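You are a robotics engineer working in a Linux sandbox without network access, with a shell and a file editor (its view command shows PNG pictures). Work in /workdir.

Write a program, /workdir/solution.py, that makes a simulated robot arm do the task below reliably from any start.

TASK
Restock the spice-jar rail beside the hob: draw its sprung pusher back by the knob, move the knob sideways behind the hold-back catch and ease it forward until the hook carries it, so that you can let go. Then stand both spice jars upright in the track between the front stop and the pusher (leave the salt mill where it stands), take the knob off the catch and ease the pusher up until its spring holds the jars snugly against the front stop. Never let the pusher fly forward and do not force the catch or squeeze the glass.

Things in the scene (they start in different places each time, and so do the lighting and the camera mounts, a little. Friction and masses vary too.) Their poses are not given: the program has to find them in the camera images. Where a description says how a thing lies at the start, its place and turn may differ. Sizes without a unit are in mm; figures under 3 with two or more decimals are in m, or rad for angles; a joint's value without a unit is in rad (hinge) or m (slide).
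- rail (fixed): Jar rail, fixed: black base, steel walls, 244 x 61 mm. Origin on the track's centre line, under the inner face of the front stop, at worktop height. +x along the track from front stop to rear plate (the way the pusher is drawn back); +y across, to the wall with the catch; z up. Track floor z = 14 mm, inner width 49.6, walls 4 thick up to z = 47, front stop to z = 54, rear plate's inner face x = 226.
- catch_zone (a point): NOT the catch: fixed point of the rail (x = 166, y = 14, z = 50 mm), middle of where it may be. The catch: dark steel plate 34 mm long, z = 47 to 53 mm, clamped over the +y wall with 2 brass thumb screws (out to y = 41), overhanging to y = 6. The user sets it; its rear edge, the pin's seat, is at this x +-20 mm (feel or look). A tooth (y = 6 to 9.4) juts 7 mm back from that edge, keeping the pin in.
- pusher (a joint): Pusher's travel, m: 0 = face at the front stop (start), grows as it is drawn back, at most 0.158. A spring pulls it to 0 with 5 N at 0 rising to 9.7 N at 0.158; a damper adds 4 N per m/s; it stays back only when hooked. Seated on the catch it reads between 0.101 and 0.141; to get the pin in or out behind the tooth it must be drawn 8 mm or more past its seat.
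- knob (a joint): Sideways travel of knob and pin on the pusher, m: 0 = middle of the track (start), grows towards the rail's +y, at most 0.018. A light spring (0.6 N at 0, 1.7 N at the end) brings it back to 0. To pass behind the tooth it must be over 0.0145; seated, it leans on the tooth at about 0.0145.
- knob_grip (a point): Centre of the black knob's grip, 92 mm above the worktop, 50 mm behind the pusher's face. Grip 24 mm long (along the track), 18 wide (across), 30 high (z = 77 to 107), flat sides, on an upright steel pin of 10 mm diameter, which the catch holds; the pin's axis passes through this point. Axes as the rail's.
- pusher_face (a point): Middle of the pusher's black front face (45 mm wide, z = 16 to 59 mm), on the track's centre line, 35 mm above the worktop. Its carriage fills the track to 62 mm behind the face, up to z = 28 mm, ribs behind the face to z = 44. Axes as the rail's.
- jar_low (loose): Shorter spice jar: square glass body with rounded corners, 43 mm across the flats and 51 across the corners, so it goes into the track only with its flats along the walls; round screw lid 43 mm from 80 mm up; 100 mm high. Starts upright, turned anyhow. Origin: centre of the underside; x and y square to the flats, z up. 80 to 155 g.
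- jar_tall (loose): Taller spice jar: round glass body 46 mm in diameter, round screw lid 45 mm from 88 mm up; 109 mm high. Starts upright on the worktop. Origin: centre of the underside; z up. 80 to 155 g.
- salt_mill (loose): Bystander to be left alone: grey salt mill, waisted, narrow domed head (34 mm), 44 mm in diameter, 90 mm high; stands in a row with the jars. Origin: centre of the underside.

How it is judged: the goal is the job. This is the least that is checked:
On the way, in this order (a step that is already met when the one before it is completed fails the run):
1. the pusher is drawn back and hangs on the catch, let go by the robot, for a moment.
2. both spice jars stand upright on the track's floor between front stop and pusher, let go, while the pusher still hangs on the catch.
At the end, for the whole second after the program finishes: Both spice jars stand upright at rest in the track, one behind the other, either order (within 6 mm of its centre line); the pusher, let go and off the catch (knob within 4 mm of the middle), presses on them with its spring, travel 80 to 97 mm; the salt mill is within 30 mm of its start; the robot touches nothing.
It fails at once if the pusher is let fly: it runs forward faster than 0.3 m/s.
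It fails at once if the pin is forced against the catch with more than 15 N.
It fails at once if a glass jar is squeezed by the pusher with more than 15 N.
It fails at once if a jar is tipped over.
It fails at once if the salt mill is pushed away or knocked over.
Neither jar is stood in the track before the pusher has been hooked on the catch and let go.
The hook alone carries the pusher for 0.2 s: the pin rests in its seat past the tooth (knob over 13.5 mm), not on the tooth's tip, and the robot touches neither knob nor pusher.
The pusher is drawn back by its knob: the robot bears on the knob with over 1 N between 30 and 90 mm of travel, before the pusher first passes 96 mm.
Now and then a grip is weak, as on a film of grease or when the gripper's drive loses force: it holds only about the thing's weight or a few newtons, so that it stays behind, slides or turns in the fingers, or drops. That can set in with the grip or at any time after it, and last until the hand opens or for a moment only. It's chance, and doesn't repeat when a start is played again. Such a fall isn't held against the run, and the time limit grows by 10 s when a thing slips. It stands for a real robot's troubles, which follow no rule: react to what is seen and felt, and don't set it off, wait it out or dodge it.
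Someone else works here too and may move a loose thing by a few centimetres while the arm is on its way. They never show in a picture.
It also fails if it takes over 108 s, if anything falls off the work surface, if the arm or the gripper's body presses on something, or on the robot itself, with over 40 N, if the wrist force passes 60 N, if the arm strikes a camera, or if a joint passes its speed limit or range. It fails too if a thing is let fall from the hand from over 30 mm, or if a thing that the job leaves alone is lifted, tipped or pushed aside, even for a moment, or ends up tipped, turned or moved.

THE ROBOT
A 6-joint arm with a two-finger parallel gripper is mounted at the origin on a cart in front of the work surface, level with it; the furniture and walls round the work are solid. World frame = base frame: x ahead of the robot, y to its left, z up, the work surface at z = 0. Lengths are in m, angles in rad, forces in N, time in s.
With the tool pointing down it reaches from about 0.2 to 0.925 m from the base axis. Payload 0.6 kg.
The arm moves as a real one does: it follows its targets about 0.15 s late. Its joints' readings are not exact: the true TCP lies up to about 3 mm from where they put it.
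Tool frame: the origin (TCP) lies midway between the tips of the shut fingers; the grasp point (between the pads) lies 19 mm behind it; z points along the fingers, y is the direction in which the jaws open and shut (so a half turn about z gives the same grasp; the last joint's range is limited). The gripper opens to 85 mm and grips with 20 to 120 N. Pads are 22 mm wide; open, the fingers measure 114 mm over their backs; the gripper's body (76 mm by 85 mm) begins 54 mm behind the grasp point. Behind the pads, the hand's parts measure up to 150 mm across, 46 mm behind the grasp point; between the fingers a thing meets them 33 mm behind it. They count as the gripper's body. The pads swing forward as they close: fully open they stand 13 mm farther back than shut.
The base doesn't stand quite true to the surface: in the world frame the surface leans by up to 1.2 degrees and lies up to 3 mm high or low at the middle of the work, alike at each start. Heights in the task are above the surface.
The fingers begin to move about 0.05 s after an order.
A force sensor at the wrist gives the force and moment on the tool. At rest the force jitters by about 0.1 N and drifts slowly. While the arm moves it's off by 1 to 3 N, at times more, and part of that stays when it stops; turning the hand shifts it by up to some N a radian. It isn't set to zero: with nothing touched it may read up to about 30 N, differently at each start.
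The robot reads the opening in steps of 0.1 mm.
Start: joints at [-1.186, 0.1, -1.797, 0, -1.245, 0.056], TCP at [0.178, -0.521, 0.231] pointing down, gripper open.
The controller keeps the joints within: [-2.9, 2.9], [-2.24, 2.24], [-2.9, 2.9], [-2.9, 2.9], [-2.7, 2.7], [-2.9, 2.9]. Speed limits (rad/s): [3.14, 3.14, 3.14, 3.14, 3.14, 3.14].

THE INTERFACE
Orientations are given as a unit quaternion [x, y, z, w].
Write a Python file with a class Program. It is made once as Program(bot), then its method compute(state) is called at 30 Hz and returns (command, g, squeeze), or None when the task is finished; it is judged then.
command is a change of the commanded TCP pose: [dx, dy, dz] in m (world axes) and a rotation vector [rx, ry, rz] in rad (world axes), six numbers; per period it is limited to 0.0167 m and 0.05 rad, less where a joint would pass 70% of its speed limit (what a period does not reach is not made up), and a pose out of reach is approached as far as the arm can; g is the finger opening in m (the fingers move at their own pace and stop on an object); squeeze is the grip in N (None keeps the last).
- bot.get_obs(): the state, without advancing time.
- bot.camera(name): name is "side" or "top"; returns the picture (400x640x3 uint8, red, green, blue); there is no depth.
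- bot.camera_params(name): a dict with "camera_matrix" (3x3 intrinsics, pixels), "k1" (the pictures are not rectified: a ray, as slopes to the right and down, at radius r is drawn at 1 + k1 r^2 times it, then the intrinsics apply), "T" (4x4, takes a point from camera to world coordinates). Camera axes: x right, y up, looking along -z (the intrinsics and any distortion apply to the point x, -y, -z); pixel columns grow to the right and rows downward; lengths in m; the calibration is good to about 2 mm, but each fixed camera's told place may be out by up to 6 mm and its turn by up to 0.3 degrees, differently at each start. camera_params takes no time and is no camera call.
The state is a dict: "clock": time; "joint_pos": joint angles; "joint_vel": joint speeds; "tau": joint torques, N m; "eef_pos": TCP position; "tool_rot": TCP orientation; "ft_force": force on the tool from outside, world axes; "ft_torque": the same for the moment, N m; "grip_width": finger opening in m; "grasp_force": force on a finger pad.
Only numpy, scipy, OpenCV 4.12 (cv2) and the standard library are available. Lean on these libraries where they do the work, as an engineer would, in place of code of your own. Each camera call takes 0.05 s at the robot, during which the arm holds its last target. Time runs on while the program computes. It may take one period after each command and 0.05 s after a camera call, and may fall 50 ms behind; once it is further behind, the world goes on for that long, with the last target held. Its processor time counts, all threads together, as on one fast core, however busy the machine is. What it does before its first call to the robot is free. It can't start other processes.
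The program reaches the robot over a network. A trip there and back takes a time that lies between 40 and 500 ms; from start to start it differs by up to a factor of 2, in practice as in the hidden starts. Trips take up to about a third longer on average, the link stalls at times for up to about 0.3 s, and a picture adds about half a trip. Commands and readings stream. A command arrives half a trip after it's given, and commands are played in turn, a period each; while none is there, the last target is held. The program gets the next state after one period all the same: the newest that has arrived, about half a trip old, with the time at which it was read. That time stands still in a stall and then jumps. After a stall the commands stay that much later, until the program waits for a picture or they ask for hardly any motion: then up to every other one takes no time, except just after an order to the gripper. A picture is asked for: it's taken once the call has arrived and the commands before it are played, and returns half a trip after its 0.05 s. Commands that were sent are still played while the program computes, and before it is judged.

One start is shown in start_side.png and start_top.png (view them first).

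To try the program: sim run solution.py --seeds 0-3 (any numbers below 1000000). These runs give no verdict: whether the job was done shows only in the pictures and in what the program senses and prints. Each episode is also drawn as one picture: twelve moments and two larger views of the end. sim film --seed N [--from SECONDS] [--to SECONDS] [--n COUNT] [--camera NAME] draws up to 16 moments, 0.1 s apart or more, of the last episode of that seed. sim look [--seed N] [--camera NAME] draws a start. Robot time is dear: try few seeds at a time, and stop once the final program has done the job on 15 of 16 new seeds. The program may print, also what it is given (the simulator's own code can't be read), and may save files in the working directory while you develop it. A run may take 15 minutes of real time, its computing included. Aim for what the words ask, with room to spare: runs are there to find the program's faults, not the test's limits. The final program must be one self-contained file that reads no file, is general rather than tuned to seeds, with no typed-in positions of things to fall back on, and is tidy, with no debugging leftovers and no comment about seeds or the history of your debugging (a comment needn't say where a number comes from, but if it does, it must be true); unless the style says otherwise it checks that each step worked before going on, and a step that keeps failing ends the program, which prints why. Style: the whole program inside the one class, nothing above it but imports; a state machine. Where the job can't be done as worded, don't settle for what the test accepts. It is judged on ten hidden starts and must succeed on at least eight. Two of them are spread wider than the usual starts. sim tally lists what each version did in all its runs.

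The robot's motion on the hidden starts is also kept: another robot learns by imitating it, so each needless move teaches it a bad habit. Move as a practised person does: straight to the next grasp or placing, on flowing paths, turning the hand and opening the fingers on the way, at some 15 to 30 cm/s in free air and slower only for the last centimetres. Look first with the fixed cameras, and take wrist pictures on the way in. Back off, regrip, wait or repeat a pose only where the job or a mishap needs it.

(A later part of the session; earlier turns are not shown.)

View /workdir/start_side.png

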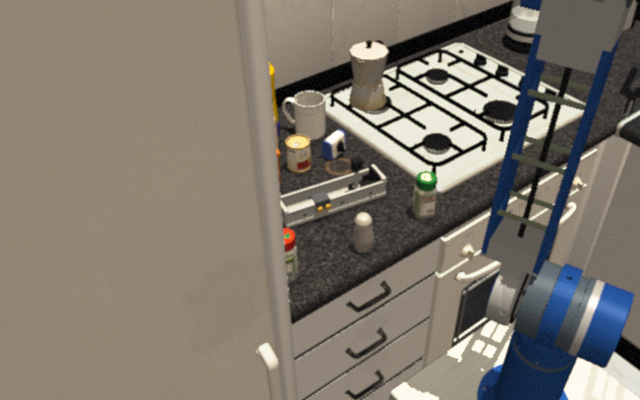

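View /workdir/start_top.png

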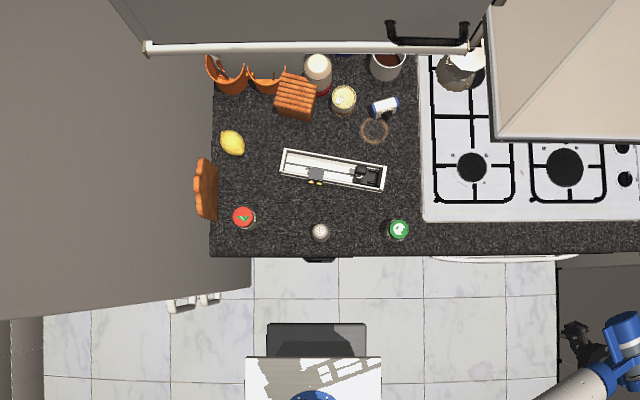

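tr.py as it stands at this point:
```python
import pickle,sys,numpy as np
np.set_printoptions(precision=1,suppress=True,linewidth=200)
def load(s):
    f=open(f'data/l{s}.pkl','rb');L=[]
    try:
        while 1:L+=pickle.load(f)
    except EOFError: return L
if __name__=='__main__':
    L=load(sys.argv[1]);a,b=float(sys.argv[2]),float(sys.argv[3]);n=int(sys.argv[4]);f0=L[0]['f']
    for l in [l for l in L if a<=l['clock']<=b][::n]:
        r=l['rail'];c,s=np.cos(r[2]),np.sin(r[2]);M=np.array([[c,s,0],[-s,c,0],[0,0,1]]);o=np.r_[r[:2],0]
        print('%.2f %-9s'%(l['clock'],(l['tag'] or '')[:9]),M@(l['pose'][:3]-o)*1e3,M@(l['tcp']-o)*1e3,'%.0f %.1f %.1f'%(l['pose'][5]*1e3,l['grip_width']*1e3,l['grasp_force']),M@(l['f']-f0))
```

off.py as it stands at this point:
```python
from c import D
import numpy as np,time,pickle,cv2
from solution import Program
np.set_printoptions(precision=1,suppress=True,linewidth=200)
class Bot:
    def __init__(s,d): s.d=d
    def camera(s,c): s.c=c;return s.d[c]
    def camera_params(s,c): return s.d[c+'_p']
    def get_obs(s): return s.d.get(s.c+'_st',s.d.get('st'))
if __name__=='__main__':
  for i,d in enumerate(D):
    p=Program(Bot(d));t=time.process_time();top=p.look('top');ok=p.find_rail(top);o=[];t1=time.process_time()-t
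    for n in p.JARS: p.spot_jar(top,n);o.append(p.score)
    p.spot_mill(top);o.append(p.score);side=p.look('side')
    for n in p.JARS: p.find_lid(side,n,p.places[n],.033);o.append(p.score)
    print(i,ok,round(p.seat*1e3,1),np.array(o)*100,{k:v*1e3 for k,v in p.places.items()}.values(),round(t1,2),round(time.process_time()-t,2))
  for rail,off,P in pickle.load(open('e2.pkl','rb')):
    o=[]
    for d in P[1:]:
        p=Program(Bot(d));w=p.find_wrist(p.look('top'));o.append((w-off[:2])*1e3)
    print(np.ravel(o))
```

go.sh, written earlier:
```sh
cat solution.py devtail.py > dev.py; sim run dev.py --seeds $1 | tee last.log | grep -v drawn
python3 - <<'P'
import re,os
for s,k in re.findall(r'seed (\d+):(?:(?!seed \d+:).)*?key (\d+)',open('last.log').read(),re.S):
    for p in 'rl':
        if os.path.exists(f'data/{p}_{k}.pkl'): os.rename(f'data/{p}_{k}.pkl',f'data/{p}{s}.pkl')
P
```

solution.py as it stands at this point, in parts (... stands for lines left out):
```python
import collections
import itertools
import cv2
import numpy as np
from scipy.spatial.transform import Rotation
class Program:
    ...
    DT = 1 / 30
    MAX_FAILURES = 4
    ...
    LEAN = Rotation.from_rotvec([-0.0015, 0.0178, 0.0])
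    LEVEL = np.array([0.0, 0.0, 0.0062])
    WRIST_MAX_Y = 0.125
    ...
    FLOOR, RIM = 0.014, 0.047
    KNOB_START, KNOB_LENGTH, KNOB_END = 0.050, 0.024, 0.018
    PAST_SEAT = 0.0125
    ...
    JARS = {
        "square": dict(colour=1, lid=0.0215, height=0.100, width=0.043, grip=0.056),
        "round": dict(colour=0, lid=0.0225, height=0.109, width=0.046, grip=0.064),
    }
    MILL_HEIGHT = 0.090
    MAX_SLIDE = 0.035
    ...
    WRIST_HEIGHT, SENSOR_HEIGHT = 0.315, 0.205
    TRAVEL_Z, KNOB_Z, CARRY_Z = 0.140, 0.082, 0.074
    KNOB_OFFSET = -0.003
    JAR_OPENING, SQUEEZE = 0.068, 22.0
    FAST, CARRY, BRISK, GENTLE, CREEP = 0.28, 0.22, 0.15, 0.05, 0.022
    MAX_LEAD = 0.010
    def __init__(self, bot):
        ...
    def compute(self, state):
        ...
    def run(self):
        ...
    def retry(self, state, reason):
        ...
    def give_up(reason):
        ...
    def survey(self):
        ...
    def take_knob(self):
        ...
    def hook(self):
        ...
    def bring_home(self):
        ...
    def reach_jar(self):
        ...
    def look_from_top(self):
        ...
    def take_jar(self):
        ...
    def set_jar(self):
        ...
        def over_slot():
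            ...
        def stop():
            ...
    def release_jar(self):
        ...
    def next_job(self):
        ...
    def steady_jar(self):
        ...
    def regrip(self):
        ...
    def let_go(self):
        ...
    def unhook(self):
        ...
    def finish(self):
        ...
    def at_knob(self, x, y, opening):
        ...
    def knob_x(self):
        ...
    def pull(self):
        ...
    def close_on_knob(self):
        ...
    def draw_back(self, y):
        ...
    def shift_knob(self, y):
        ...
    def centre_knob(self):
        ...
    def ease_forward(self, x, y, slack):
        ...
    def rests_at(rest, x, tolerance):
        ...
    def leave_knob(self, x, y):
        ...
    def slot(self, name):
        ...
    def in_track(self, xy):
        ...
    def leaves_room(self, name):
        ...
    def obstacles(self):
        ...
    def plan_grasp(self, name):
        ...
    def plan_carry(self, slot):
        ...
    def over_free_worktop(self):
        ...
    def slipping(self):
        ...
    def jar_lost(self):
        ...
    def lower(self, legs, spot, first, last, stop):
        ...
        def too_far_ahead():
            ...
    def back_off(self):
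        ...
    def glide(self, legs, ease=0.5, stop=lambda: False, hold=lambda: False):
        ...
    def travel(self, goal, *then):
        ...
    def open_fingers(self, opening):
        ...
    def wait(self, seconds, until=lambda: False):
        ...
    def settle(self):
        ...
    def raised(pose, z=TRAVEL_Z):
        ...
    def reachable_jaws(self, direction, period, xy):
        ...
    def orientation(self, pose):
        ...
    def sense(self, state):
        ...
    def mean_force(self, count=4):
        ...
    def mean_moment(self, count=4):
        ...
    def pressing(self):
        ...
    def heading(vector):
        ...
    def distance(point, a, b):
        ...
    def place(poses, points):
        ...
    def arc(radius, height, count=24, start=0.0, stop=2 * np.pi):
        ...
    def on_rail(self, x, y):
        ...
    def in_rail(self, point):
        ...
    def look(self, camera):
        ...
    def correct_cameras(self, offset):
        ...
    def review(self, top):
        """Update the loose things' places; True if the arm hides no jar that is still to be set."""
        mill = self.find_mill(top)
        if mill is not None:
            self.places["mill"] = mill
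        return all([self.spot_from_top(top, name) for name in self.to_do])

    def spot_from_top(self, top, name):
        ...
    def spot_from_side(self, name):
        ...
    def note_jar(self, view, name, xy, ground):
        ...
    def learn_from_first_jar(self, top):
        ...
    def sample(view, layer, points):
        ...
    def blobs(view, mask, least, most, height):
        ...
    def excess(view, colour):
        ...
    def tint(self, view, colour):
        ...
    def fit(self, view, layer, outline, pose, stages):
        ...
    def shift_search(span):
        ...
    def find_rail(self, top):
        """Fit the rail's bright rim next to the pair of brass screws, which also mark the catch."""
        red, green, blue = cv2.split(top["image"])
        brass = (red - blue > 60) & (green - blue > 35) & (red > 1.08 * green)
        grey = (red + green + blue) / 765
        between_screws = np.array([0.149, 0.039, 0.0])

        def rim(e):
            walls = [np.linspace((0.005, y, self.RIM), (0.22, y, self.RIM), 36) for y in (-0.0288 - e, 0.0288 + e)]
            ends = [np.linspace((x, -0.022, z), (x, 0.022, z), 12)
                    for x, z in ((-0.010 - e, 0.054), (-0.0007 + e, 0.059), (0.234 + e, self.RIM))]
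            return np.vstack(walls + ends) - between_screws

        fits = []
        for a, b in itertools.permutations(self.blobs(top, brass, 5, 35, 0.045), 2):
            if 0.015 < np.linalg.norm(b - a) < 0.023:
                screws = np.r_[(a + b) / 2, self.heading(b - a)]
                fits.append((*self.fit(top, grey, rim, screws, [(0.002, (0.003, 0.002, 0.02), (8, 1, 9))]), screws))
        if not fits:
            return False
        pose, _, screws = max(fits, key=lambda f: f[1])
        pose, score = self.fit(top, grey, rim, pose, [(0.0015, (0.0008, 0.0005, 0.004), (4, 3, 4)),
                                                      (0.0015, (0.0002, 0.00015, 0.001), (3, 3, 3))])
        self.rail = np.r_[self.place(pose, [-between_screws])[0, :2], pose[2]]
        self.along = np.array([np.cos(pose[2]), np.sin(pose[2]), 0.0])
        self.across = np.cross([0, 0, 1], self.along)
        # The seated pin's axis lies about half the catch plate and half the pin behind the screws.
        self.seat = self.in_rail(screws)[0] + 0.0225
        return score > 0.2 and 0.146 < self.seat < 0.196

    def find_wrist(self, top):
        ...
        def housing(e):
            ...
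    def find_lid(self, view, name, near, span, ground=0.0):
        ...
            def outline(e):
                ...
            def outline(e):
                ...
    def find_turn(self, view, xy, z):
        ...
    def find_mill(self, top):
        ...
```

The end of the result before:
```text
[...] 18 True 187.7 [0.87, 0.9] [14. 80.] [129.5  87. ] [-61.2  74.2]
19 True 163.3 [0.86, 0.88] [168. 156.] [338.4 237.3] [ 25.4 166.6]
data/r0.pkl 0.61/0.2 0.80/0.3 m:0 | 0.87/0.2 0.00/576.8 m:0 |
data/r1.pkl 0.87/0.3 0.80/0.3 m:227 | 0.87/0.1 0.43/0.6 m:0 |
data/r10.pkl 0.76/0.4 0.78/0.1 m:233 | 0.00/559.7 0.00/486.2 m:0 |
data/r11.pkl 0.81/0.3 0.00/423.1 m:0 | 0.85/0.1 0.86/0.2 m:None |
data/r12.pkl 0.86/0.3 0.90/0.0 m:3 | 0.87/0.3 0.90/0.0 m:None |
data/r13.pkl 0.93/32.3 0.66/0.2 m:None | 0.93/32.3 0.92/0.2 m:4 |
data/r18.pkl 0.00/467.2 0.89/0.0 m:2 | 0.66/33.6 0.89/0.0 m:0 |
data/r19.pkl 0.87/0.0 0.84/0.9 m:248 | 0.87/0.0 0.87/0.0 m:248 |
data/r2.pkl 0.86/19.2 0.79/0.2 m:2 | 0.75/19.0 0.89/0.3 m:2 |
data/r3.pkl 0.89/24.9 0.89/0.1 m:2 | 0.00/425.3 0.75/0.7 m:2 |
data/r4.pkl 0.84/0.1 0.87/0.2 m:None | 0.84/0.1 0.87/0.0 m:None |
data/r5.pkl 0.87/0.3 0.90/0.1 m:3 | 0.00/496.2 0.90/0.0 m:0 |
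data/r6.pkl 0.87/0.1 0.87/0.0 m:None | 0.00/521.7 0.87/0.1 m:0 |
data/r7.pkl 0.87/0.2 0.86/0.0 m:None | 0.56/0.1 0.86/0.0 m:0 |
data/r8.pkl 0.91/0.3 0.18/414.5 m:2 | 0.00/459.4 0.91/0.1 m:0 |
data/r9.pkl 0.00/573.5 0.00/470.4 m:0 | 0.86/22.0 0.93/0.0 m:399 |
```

```bash
cd /workdir; python3 - <<'E'
s=open('solution.py').read()
s=s.replace("""        if mill is not None:
""","""        if mill is not None and np.linalg.norm(mill - self.places.get("mill", mill)) < 0.06:
""")
open('solution.py','w').write(s)
E
bash go.sh 4,19,17,20-24; grep -A40 "^seed 4:" last.log | cut -c1-110;  grep -A40 "^seed 19:" last.log | grep -E "lid|look|take"; python3 tr.py 20 14.5 17.5 2
```

```text
seed 4: ran (37.49 s, 0.08 s of it while the program computed) {'wrist_N': 14.89, 'joint_speed': 0.4}
      -0.6 across -6.5 |  -0.0 across 0.0 | rest [2.1 3. ] | carry legs 2 z 74 jaws 137 -> 170 pitch -0.01 | carry legs 3 z 74 jaws 170 -> 170 pitch 0.00 | rest [-0.9 -0.7] | DONE
seed 19: ran (36.26 s, 0.06 s of it while the program computed) {'wrist_N': 14.01, 'joint_speed': 0.39}
      -8.4 across 1.1 |  -0.3 across -0.0 | rest [-0.7 -0.4] | carry legs 2 z 108 jaws 138 -> 170 pitch -0.16 |  -0.0 across 0.3 | carry legs 3 z 74 jaws 170 -> 170 pitch 0.00 | rest [-0.8 -0.7] | DONE
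seed 17: ran (37.23 s, 0.07 s of it while the program computed) {'wrist_N': 14.18, 'joint_speed': 0.42}
      -3.1 across -5.5 |  0.0 across 0.0 | rest [-0.1  1.1] | carry legs 2 z 74 jaws 168 -> 175 pitch 0.00 |  0.0 across -0.2 | carry legs 3 z 74 jaws 175 -> 175 pitch 0.00 | rest [-0.3 -0. ] | DONE
seed 20: ran (35.87 s, 0.06 s of it while the program computed) {'wrist_N': 14.53, 'joint_speed': 0.32}; upsets: ['jar_low was moved 26 mm at 2.2 s']
      3.0 across 0.2 |  2.7 across 0.0 | rest [1.  1.4] | carry legs 2 z 74 jaws 32 -> -3 pitch 0.00 |  0.0 across -0.7 | carry legs 3 z 74 jaws -3 -> -3 pitch 0.04 | rest [-2.  -1.8] | DONE
     WEAK ('set_jar', 13.3) ('set_jar', 16.8)
seed 21: ran (39.08 s, 0.1 s of it while the program computed) {'wrist_N': 14.33, 'joint_speed': 0.4}
      -6.6 across 4.4 |  0.0 across 0.0 | rest [-1.3 -1.1] | carry legs 2 z 127 jaws 141 -> 170 pitch -0.02 |  -0.0 across 0.5 | carry legs 2 z 74 jaws 170 -> 170 pitch 0.00 | rest [-0.2  0.1] | DONE
seed 22: ran (35.69 s, 0.08 s of it while the program computed) {'wrist_N': 13.76, 'joint_speed': 0.4}
      2.0 across -0.4 |  -0.6 across 0.0 | rest [0.2 0.5] | carry legs 2 z 127 jaws 144 -> 179 pitch 0.00 |  0.0 across -0.2 | carry legs 3 z 74 jaws 179 -> 179 pitch 0.00 | rest [-1.3 -0.5] | DONE
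seed 23: ran (35.02 s, 0.08 s of it while the program computed) {'wrist_N': 14.9, 'joint_speed': 0.34}; upsets: ['jar_low was moved 27 mm at 2.4 s']
      3.0 across 1.2 |  -0.1 across 0.0 | rest [-1.3 -0.4] | carry legs 2 z 74 jaws 5 -> -10 pitch 0.00 |  0.0 across 0.0 | carry legs 2 z 74 jaws -10 -> -10 pitch 0.00 | rest [-0.3 -0.2] | DONE
seed 24: ran (2.78 s) {'wrist_N': 0.17, 'joint_speed': 0.04}
     Trying again: the rail is not to be seen. | Trying again: the rail is not to be seen. | Trying again: the rail is not to be seen. | Giving up: the rail is not to be seen.
seed 4: ran (37.49 s, 0.08 s of it while the program computed)
  peaks (forces smoothed over 0.04 s; joint_speed as a share of its limit): {'wrist_N': 14.89, 'joint_speed': 
  printed:
    key 360164
       mill [471.5 -16.1]
       lid top square 0.84 [544.3 129.6]
       lid top round 0.87 [ 532.8 -157.8]
       lid side square 0.01 [-20.4  -7.3]
       lid side round 0.79 [2.1 3.8]
    0.6 take_knob  rail xy [-462.3  365.7] z 227.4 w 85.0 seat 172.3
       mill None
       lid top square 0.84 [-0.1 -0. ]
       lid top round 0.87 [-0.1  0.4]
       corr along -0.6 across -6.5
       corr along -0.0 across 0.0
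    5.8 hook  rail xy [54.  -3.4] z 83.4 w 23.5 seat 172.3
       rest [2.1 3. ]
       mill [0.4 2. ]
       lid top square 0.00 [-550.4 -127.8]
       lid top round 0.87 [ 0.1 -0.1]
    9.7 look_from_top  rail xy [176.9  15.7] z 83.0 w 43.5 seat 174.4
       lid top square 0.83 [0. 0.]
    12.3 take_jar  rail xy [199.9 219.3] z 141.0 w 68.0 seat 174.4
       carry legs 2 z 74 jaws 137 -> 170 pitch -0.01
    15.0 set_jar  rail xy [243.9 118.7] z 57.2 w 42.7 seat 174.4
    19.3 release_jar  rail xy [27.  -0.3] z 71.2 w 42.7 seat 174.4
    19.6 reach_jar  rail xy [27.  -0.9] z 70.8 w 49.8 seat 174.4
       lid side round 0.71 [-1.9  0.6]
    21.3 take_jar  rail xy [-40.2  77. ] z 141.3 w 68.0 seat 174.4
       lid top square 0.04 [-0.2 -5.8]
       carry legs 3 z 74 jaws 170 -> 170 pitch 0.00
    22.8 set_jar  rail xy [-40.6  77.4] z 65.5 w 44.4 seat 174.4
    26.8 release_jar  rail xy [76.9 -0.3] z 79.6 w 44.4 seat 174.4
    27.1 unhook  rail xy [76.9 -1. ] z 79.1 w 52.7 seat 174.4
       rest [-0.9 -0.7]
    34.8 finish  rail xy [139.4  -6.2] z 82.7 w 33.5 seat 174.4
    Done: the pusher holds both jars against the front stop.
    36.0 None  rail xy [140.4  -6.3] z 140.6 w 37.5 seat 174.4
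seed 19: ran (36.26 s, 0.06 s of it while the program computed)
  peaks (forces smoothed over 0.04 s; joint_speed as a share of its limit): {'wrist_N': 14.01, 'joint_speed': 
  printed:
       lid top square 0.87 [433.7 171.6]
       lid top round 0.87 [ 446.9 -149. ]
       lid side square 0.51 [ 2.7 -5.2]
       lid side round 0.81 [ 2.6 -3.3]
    0.6 take_knob  rail xy [-389.6  368.5] z 227.4 w 85.0 seat 163.3
       lid top square 0.87 [0.1 0. ]
       lid top round 0.84 [ 0.2 -0.9]
       lid top square 0.86 [-0.1 -0.2]
       lid top round 0.87 [-0.2  0.9]
       lid side square 0.49 [-0.6  0.6]
    11.3 take_jar  rail xy [337.1 236. ] z 141.6 w 68.0 seat 162.9
       lid side round 0.78 [-0.8  0.6]
    20.8 take_jar  rail xy [ 24.7 165.2] z 141.6 w 68.0 seat 162.9
       lid top square 0.84 [0.7 1. ]
14.53 set_jar   [ 27.5   0.1 116.3] [ 27.   46.6 133.6] 0 42.6 14.9 [ 1.4 -0.3 -1.9]
14.61 set_jar   [ 27.5  -0.  112.4] [ 26.7  31.  133.1] 0 42.6 14.9 [ 0.3 -1.3 -1.2]
14.67 set_jar   [ 27.5  -0.  109.6] [ 26.5  20.3 132. ] 0 42.6 14.9 [-0.5 -2.3  0.1]
14.73 set_jar   [ 27.5  -0.  107.8] [ 26.3  10.9 129.6] 0 42.6 14.9 [-0.  -3.3  0.1]
14.80 set_jar   [ 27.5  -0.  106.3] [ 26.2   4.8 125.9] 0 42.6 14.9 [-0.7 -1.7 -1.8]
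14.88 set_jar   [ 27.5  -0.  104.8] [ 26.2   1.5 120.7] 0 42.6 14.9 [-0.2 -1.2 -0.7]
14.94 set_jar   [ 27.5  -0.  103.4] [ 26.3   0.5 116.4] 0 42.6 14.9 [ 0.1 -1.3 -1.3]
14.99 set_jar   [ 27.5  -0.  101.9] [ 26.4   0.1 114. ] 0 42.6 14.9 [ 0.2 -1.1 -1.2]
15.07 set_jar   [ 27.5  -0.  100.4] [ 26.6  -0.1 111.2] 0 42.6 14.9 [-0.  -1.6 -0.2]
15.13 set_jar   [27.5 -0.  99. ] [ 26.7  -0.2 109.2] 0 42.6 14.9 [-0.3 -0.9 -0.7]
15.18 set_jar   [27.5 -0.  97.5] [ 26.7  -0.2 108.2] 0 42.6 14.9 [-0.4 -0.8 -0.7]
15.27 set_jar   [27.5 -0.  96. ] [ 26.8  -0.3 106. ] 0 42.6 14.9 [ 0.1 -1.5 -1.2]
15.33 set_jar   [27.5 -0.  94.6] [ 26.9  -0.3 104.4] 0 42.6 14.9 [ 0.1 -1.4 -0.4]
15.40 set_jar   [27.5 -0.  93.1] [ 26.9  -0.3 102.8] 0 42.6 14.9 [ 0.2 -2.  -0.1]
15.47 set_jar   [27.5 -0.  91.6] [ 26.9  -0.3 101.3] 0 42.6 14.9 [ 0.3 -1.3 -0.5]
15.53 set_jar   [27.5 -0.  90.2] [26.9 -0.3 99.7] 0 42.6 14.9 [ 0.5 -1.3 -0.8]
15.59 set_jar   [27.5 -0.  88.7] [26.9 -0.3 98.4] 0 42.6 14.9 [ 0.4 -1.1 -0.9]
15.67 set_jar   [27.5 -0.  87.2] [27.  -0.3 96.7] 0 42.6 14.9 [-0.2 -1.7 -0.9]
15.73 set_jar   [27.5 -0.  85.8] [27.  -0.3 95.2] 0 42.6 14.9 [-0.  -1.2 -0.9]
15.80 set_jar   [27.5 -0.  84.3] [27.  -0.3 93.7] 0 42.6 14.9 [ 0.2 -1.4 -0.8]
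15.86 set_jar   [27.5 -0.  82.8] [27.  -0.3 92.4] 0 42.6 14.9 [ 0.5 -1.4 -0.8]
15.94 set_jar   [27.5 -0.  81.4] [27.  -0.3 90.5] 0 42.6 14.9 [ 0.4 -1.3 -0.9]
16.01 set_jar   [27.5 -0.  79.9] [27.  -0.3 89.1] 0 42.6 14.9 [ 0.1 -1.2 -1.1]
16.07 set_jar   [27.5 -0.  78.4] [27.  -0.3 87.8] 0 42.6 14.9 [ 0.6 -0.9 -1.4]
16.12 set_jar   [27.5 -0.  77. ] [27.  -0.3 86.5] 0 42.6 14.9 [ 0.4 -1.2 -1.2]
16.21 set_jar   [27.5 -0.  75.5] [27.  -0.3 84.7] 0 42.6 14.9 [ 0.4 -1.5 -1.2]
16.27 set_jar   [27.5 -0.  74. ] [27.  -0.3 83.2] 0 42.6 14.9 [ 0.4 -1.3 -0.4]
16.34 set_jar   [27.5 -0.  72.6] [27.  -0.3 81.7] 0 42.6 14.9 [-0.  -1.  -0.4]
16.40 set_jar   [27.5 -0.  71.2] [27.  -0.3 80.4] 0 42.6 14.9 [-0.4 -1.6 -0.7]
16.48 set_jar   [27.5 -0.  70. ] [27.  -0.3 78.8] 0 42.6 14.9 [ 0.2 -1.3 -0.8]
16.53 set_jar   [27.5 -0.  69.1] [27.  -0.3 77.5] 0 42.6 14.9 [-0.3 -1.4 -0.5]
16.61 set_jar   [27.5 -0.  68.7] [27.  -0.3 75.9] 0 42.6 14.9 [ 0.1 -1.8 -0.7]
16.68 set_jar   [27.5 -0.  68.5] [27.1 -0.3 74.4] 0 42.6 14.9 [ 0.5 -1.5 -1. ]
16.74 set_jar   [27.5 -0.  68.5] [27.1 -0.3 73. ] 0 42.6 14.9 [ 0.5 -1.1 -0.7]
16.81 set_jar   [27.5 -0.  68.5] [27.1 -0.2 71.7] 0 42.6 14.9 [ 0.1 -1.4 -0.6]
16.87 set_jar   [27.5 -0.  68.5] [27.1 -0.2 71. ] 0 42.6 15.3 [ 0.  -0.7  1.1]
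16.94 set_jar   [27.5 -0.  68.5] [27.1 -0.3 70.4] 0 42.6 15.4 [ 0.2 -0.5  1.2]
17.01 set_jar   [27.5 -0.  68.5] [27.1 -0.3 70. ] 0 42.6 15.5 [ 0.  -0.5  1.5]
17.07 set_jar   [27.5 -0.  68.5] [27.1 -0.3 69.8] 0 42.6 15.6 [-0.  -0.3  1.7]
17.13 set_jar   [27.5 -0.  68.5] [27.1 -0.3 69.7] 0 42.6 15.6 [ 0.1 -0.3  1.5]
17.18 set_jar   [27.5 -0.  68.5] [27.1 -0.3 69.7] 0 42.6 15.6 [ 0.2 -0.5  1.4]
17.27 release_j [27.5 -0.  68.6] [27.1 -0.3 69.6] 57 42.6 15.6 [ 0.2 -0.4  1.4]
17.34 release_j [27.5 -0.  68.6] [27.1 -0.3 69.6] 57 42.6 15.7 [ 0.3 -0.4  1.5]
17.38 release_j [27.5 -0.  68.6] [27.1 -0.3 69.5] 57 42.6 15.7 [-0.2 -0.4  1.6]
17.47 release_j [27.5 -0.  68.6] [27.1 -0.3 69.5] 57 45.1 0.0 [ 0.3 -1.5 -0.1]
```

```bash
cd /workdir; cat > an9.py <<'E'
from off import *
L,P,rail,seat,pl=pickle.load(open('data/r24.pkl','rb')) if __import__('os').path.exists('data/r24.pkl') else (None,)*5
print(rail,seat)
E
python3 an9.py; sim look --seed 24 --camera top; python3 - <<'E'
import cv2,numpy as np
im=cv2.imread('/workdir/pics/look_24.png');print(im.shape)
cv2.imwrite('/workdir/pics/a.png',cv2.resize(im[90:270,200:440],None,fx=6,fy=6,interpolation=cv2.INTER_NEAREST))
E
```

View /workdir/pics/a.png

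```text
None None
picture: /workdir/pics/look_3.png
[ WARN:0@0.014] global loadsave.cpp:275 findDecoder imread_('/workdir/pics/look_24.png'): can't open/read file: check file path/integrity
Traceback (most recent call last):
  File "<stdin>", line 2, in <module>
AttributeError: 'NoneType' object has no attribute 'shape'
```

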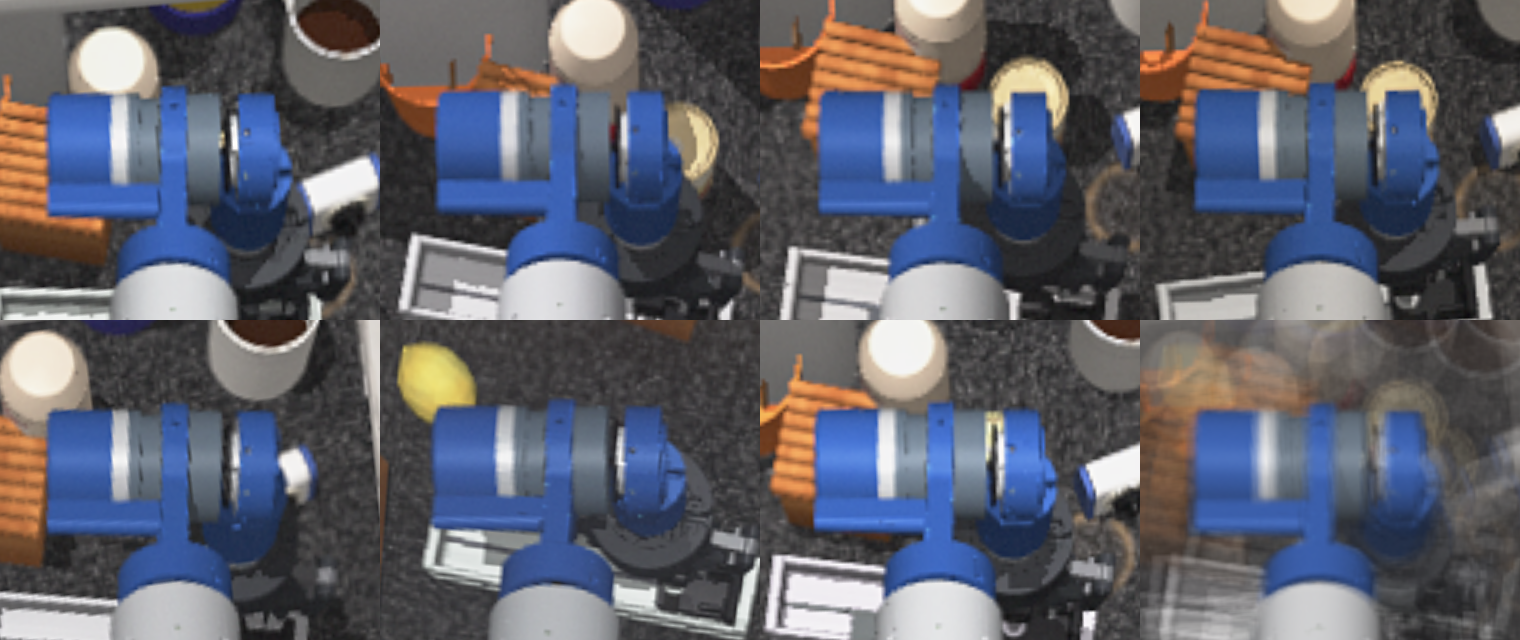

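```bash
cd /workdir; python3 - <<'E'
import cv2,numpy as np
im=cv2.imread('/workdir/pics/look_3.png');print(im.shape)
cv2.imwrite('/workdir/pics/a.png',cv2.resize(im[90:270,200:440],None,fx=6,fy=6,interpolation=cv2.INTER_NEAREST))
E
```

View /workdir/pics/a.png

```text
(400, 640, 3)
```

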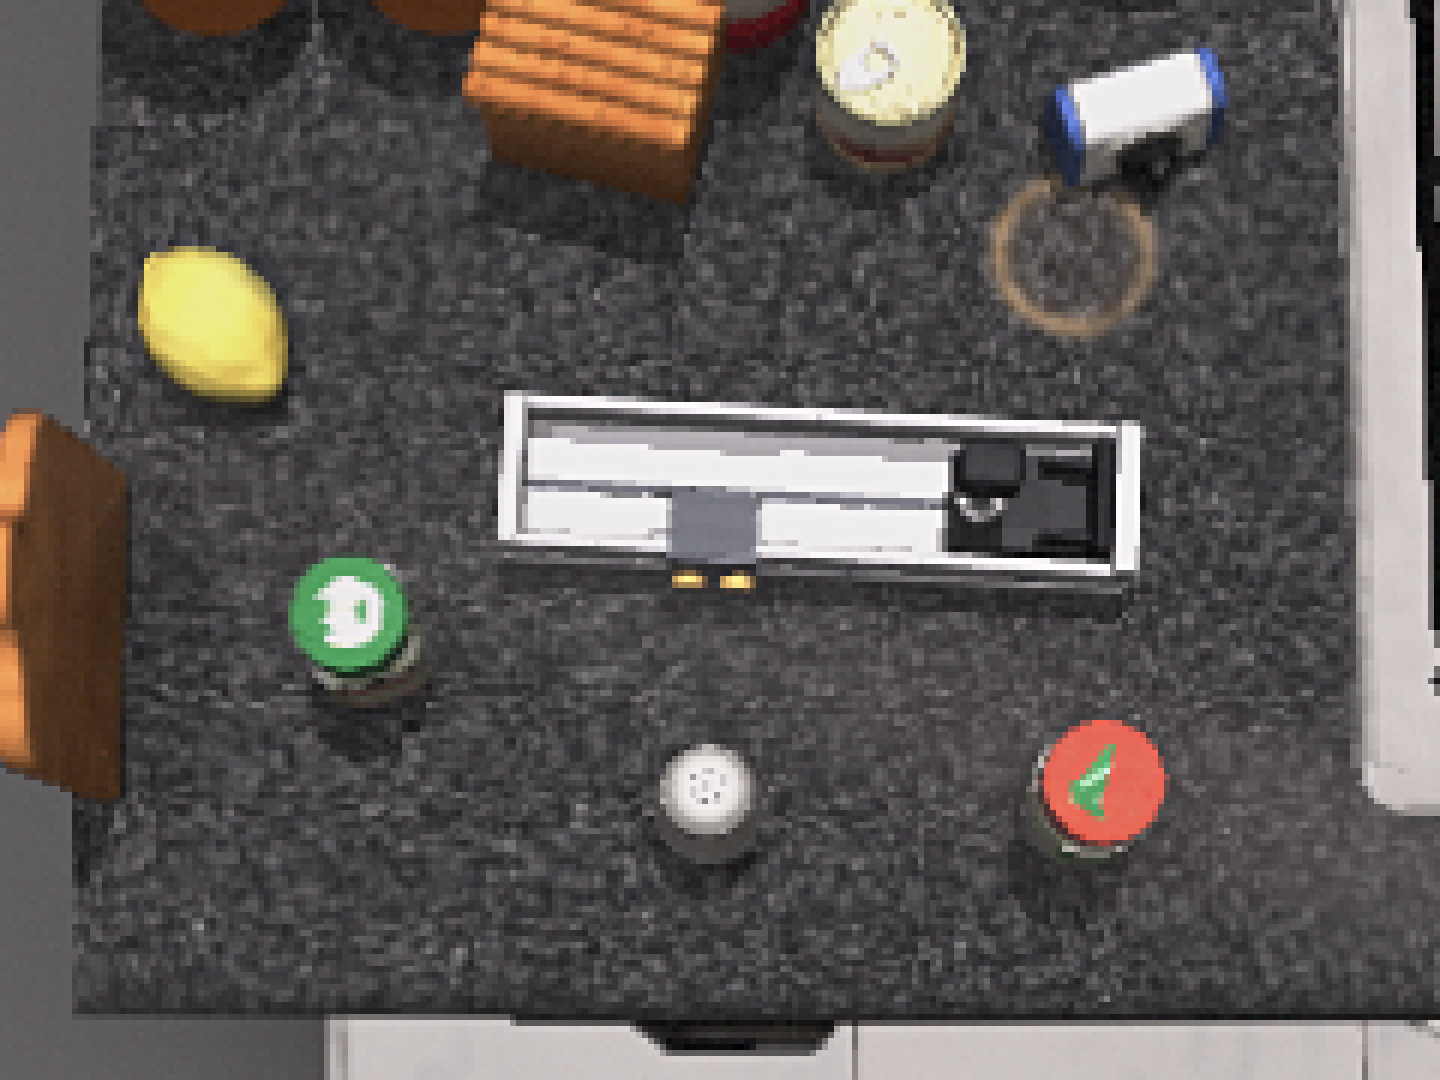

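```bash
cd /workdir; mkdir -p looks; time (for s in $(seq 1000 1199); do f=$(sim look --seed $s --camera top | sed 's/picture: //'); mv $f looks/t$s.png; done); cp pics/look_3.png looks/t24.png
python3 - <<'E'
s=open('solution.py').read()
s=s.replace("(red > 1.08 * green)","(red >= green)")
open('solution.py','w').write(s)
E
cat > an10.py <<'E'
from off import *
import glob,sys
pp=dict(D[0]['top_p']);pp['T']=np.mean([d['top_p']['T'] for d in D],0)
u,_,vt=np.linalg.svd(pp['T'][:3,:3]);pp['T'][:3,:3]=u@vt
class P(Program):
    def fit(s,*a):
        r=Program.fit(s,*a);s.sc=r[1];s.nf=getattr(s,'nf',0)+1;return r
R=[];N=[]
for f in sorted(glob.glob('looks/t*.png')):
    d=dict(top=cv2.imread(f)[:,:,::-1].copy(),top_p=pp,st=D[0]['st']);p=P(Bot(d));top=p.look('top')
    t=time.process_time();ok=p.find_rail(top);t=time.process_time()-t
    if not ok: print(f,'NO RAIL');continue
    r=[p.sc*100,p.nf,t*100,p.seat*1e3,np.degrees(p.rail[2]),*p.rail[:2]*1e3]
    xy=[]
    for n in p.JARS:
        a,sc=p.find_lid(top,n,None,.006);r+=[sc*100,*(np.array(p.in_rail(a))*1e3),a[1]*1e3];xy.append(a)
    m=p.find_mill(top);r+=[p.sc*100]
    if m is None: print(f,'NO MILL',p.sc);m=np.zeros(2)
    r+=[*(np.array(p.in_rail(m))*1e3)]+[np.linalg.norm(a-b)*1e3 for a,b in ((xy[0],xy[1]),(xy[0],m),(xy[1],m))]
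    R.append(r);N.append(f)
R=np.array(R);pickle.dump((N,R),open('stat.pkl','wb'))
for i,n in enumerate('railscore nfits ms/10 seat yaw x y sq_score sq_x sq_y sq_Y rd_score rd_x rd_y rd_Y mill_score m_x m_y d_jj d_sm d_rm'.split()):
    o=R[:,i].argsort();print('%-10s'%n,np.percentile(R[:,i],[0,2,10,50,90,98,100]),[N[k][7:-4] for k in (*o[:3],*o[-3:])])
E
python3 an10.py
```

```text
looks/t1022.png NO RAIL
looks/t1046.png NO RAIL
looks/t1052.png NO MILL 0.37514552
looks/t1077.png NO MILL 0.34307262
looks/t1081.png NO RAIL
looks/t1169.png NO RAIL
railscore  [23.1 33.1 37.5 45.6 52.9 56.1 59.9] ['1179', '1037', '1121', '1125', '1111', '1017']
nfits      [ 3.   3.   3.   3.   5.   7.2 11. ] ['1000', '1001', '1002', '1190', '1105', '1153']
ms/10      [ 5.3  5.5  5.8  6.5 11.1 16.3 29.2] ['1017', '1009', '1077', '1157', '1105', '1153']
seat       [150.3 152.1 155.4 171.9 185.  189.4 190.9] ['1055', '1132', '1015', '1008', '1097', '1077']
yaw        [76.9 78.1 79.  86.2 93.  95.1 95.9] ['1095', '1128', '1118', '1052', '1096', '1132']
x          [493.5 507.1 541.8 590.3 641.1 653.1 663.3] ['1002', '1160', '1100', '1180', '1199', '1024']
y          [-244.5 -232.7 -205.3 -159.   -94.1  -53.4  -35.2] ['1174', '1183', '1011', '1190', '1184', '1178']
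sq_score   [78.9 80.5 83.5 87.3 91.  92.5 93.6] ['1033', '1016', '1119', '1007', '1000', '1163']
sq_x       [-159.7  -93.8  -23.1  118.2  288.6  344.5  367.9] ['1144', '1025', '1088', '1109', '1171', '1056']
sq_y       [ 11.   42.1  83.8 112.4 164.5 209.6 217.8] ['1071', '1111', '1149', '1076', '1058', '1014']
sq_Y       [-222.3 -201.2 -147.1  -27.   127.3  162.5  196. ] ['1167', '1025', '1005', '1143', '1196', '1076']
rd_score   [75.5 80.6 83.2 87.4 90.7 92.1 92.6] ['1121', '1077', '1160', '1134', '1138', '1133']
rd_x       [-137.3  -90.6  -37.4   90.1  254.2  345.7  380. ] ['1178', '1095', '1042', '1185', '1040', '1049']
rd_y       [ 29.3  68.7  85.6 120.6 178.3 201.1 238. ] ['1190', '1042', '1185', '1175', '1173', '1083']
rd_Y       [-229.3 -187.8 -168.2  -44.5  118.2  164.6  189.2] ['1141', '1059', '1117', '1185', '1049', '1040']
mill_score [34.3 50.8 56.2 62.8 66.9 69.  71.5] ['1077', '1052', '1031', '1198', '1181', '1048']
m_x        [-142.   -90.   -40.   118.   266.   318.2  360. ] ['1189', '1184', '1108', '1008', '1100', '1082']
m_y        [ 48.   79.8  92.  156.  206.  220.  639.1] ['1008', '1082', '1000', '1036', '1052', '1077']
d_jj       [ 73.9  78.6  88.6 149.5 277.  316.6 373.9] ['1065', '1003', '1138', '1171', '1049', '1185']
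d_sm       [ 74.1  77.3  83.3 163.  281.6 332.5 526.7] ['1184', '1104', '1142', '1055', '1052', '1077']
d_rm       [ 68.9  74.1  83.5 148.7 276.7 338.6 494. ] ['1120', '1116', '1094', '1034', '1052', '1077']

real	17m36.018s
user	0m10.758s
sys	0m4.237s
```

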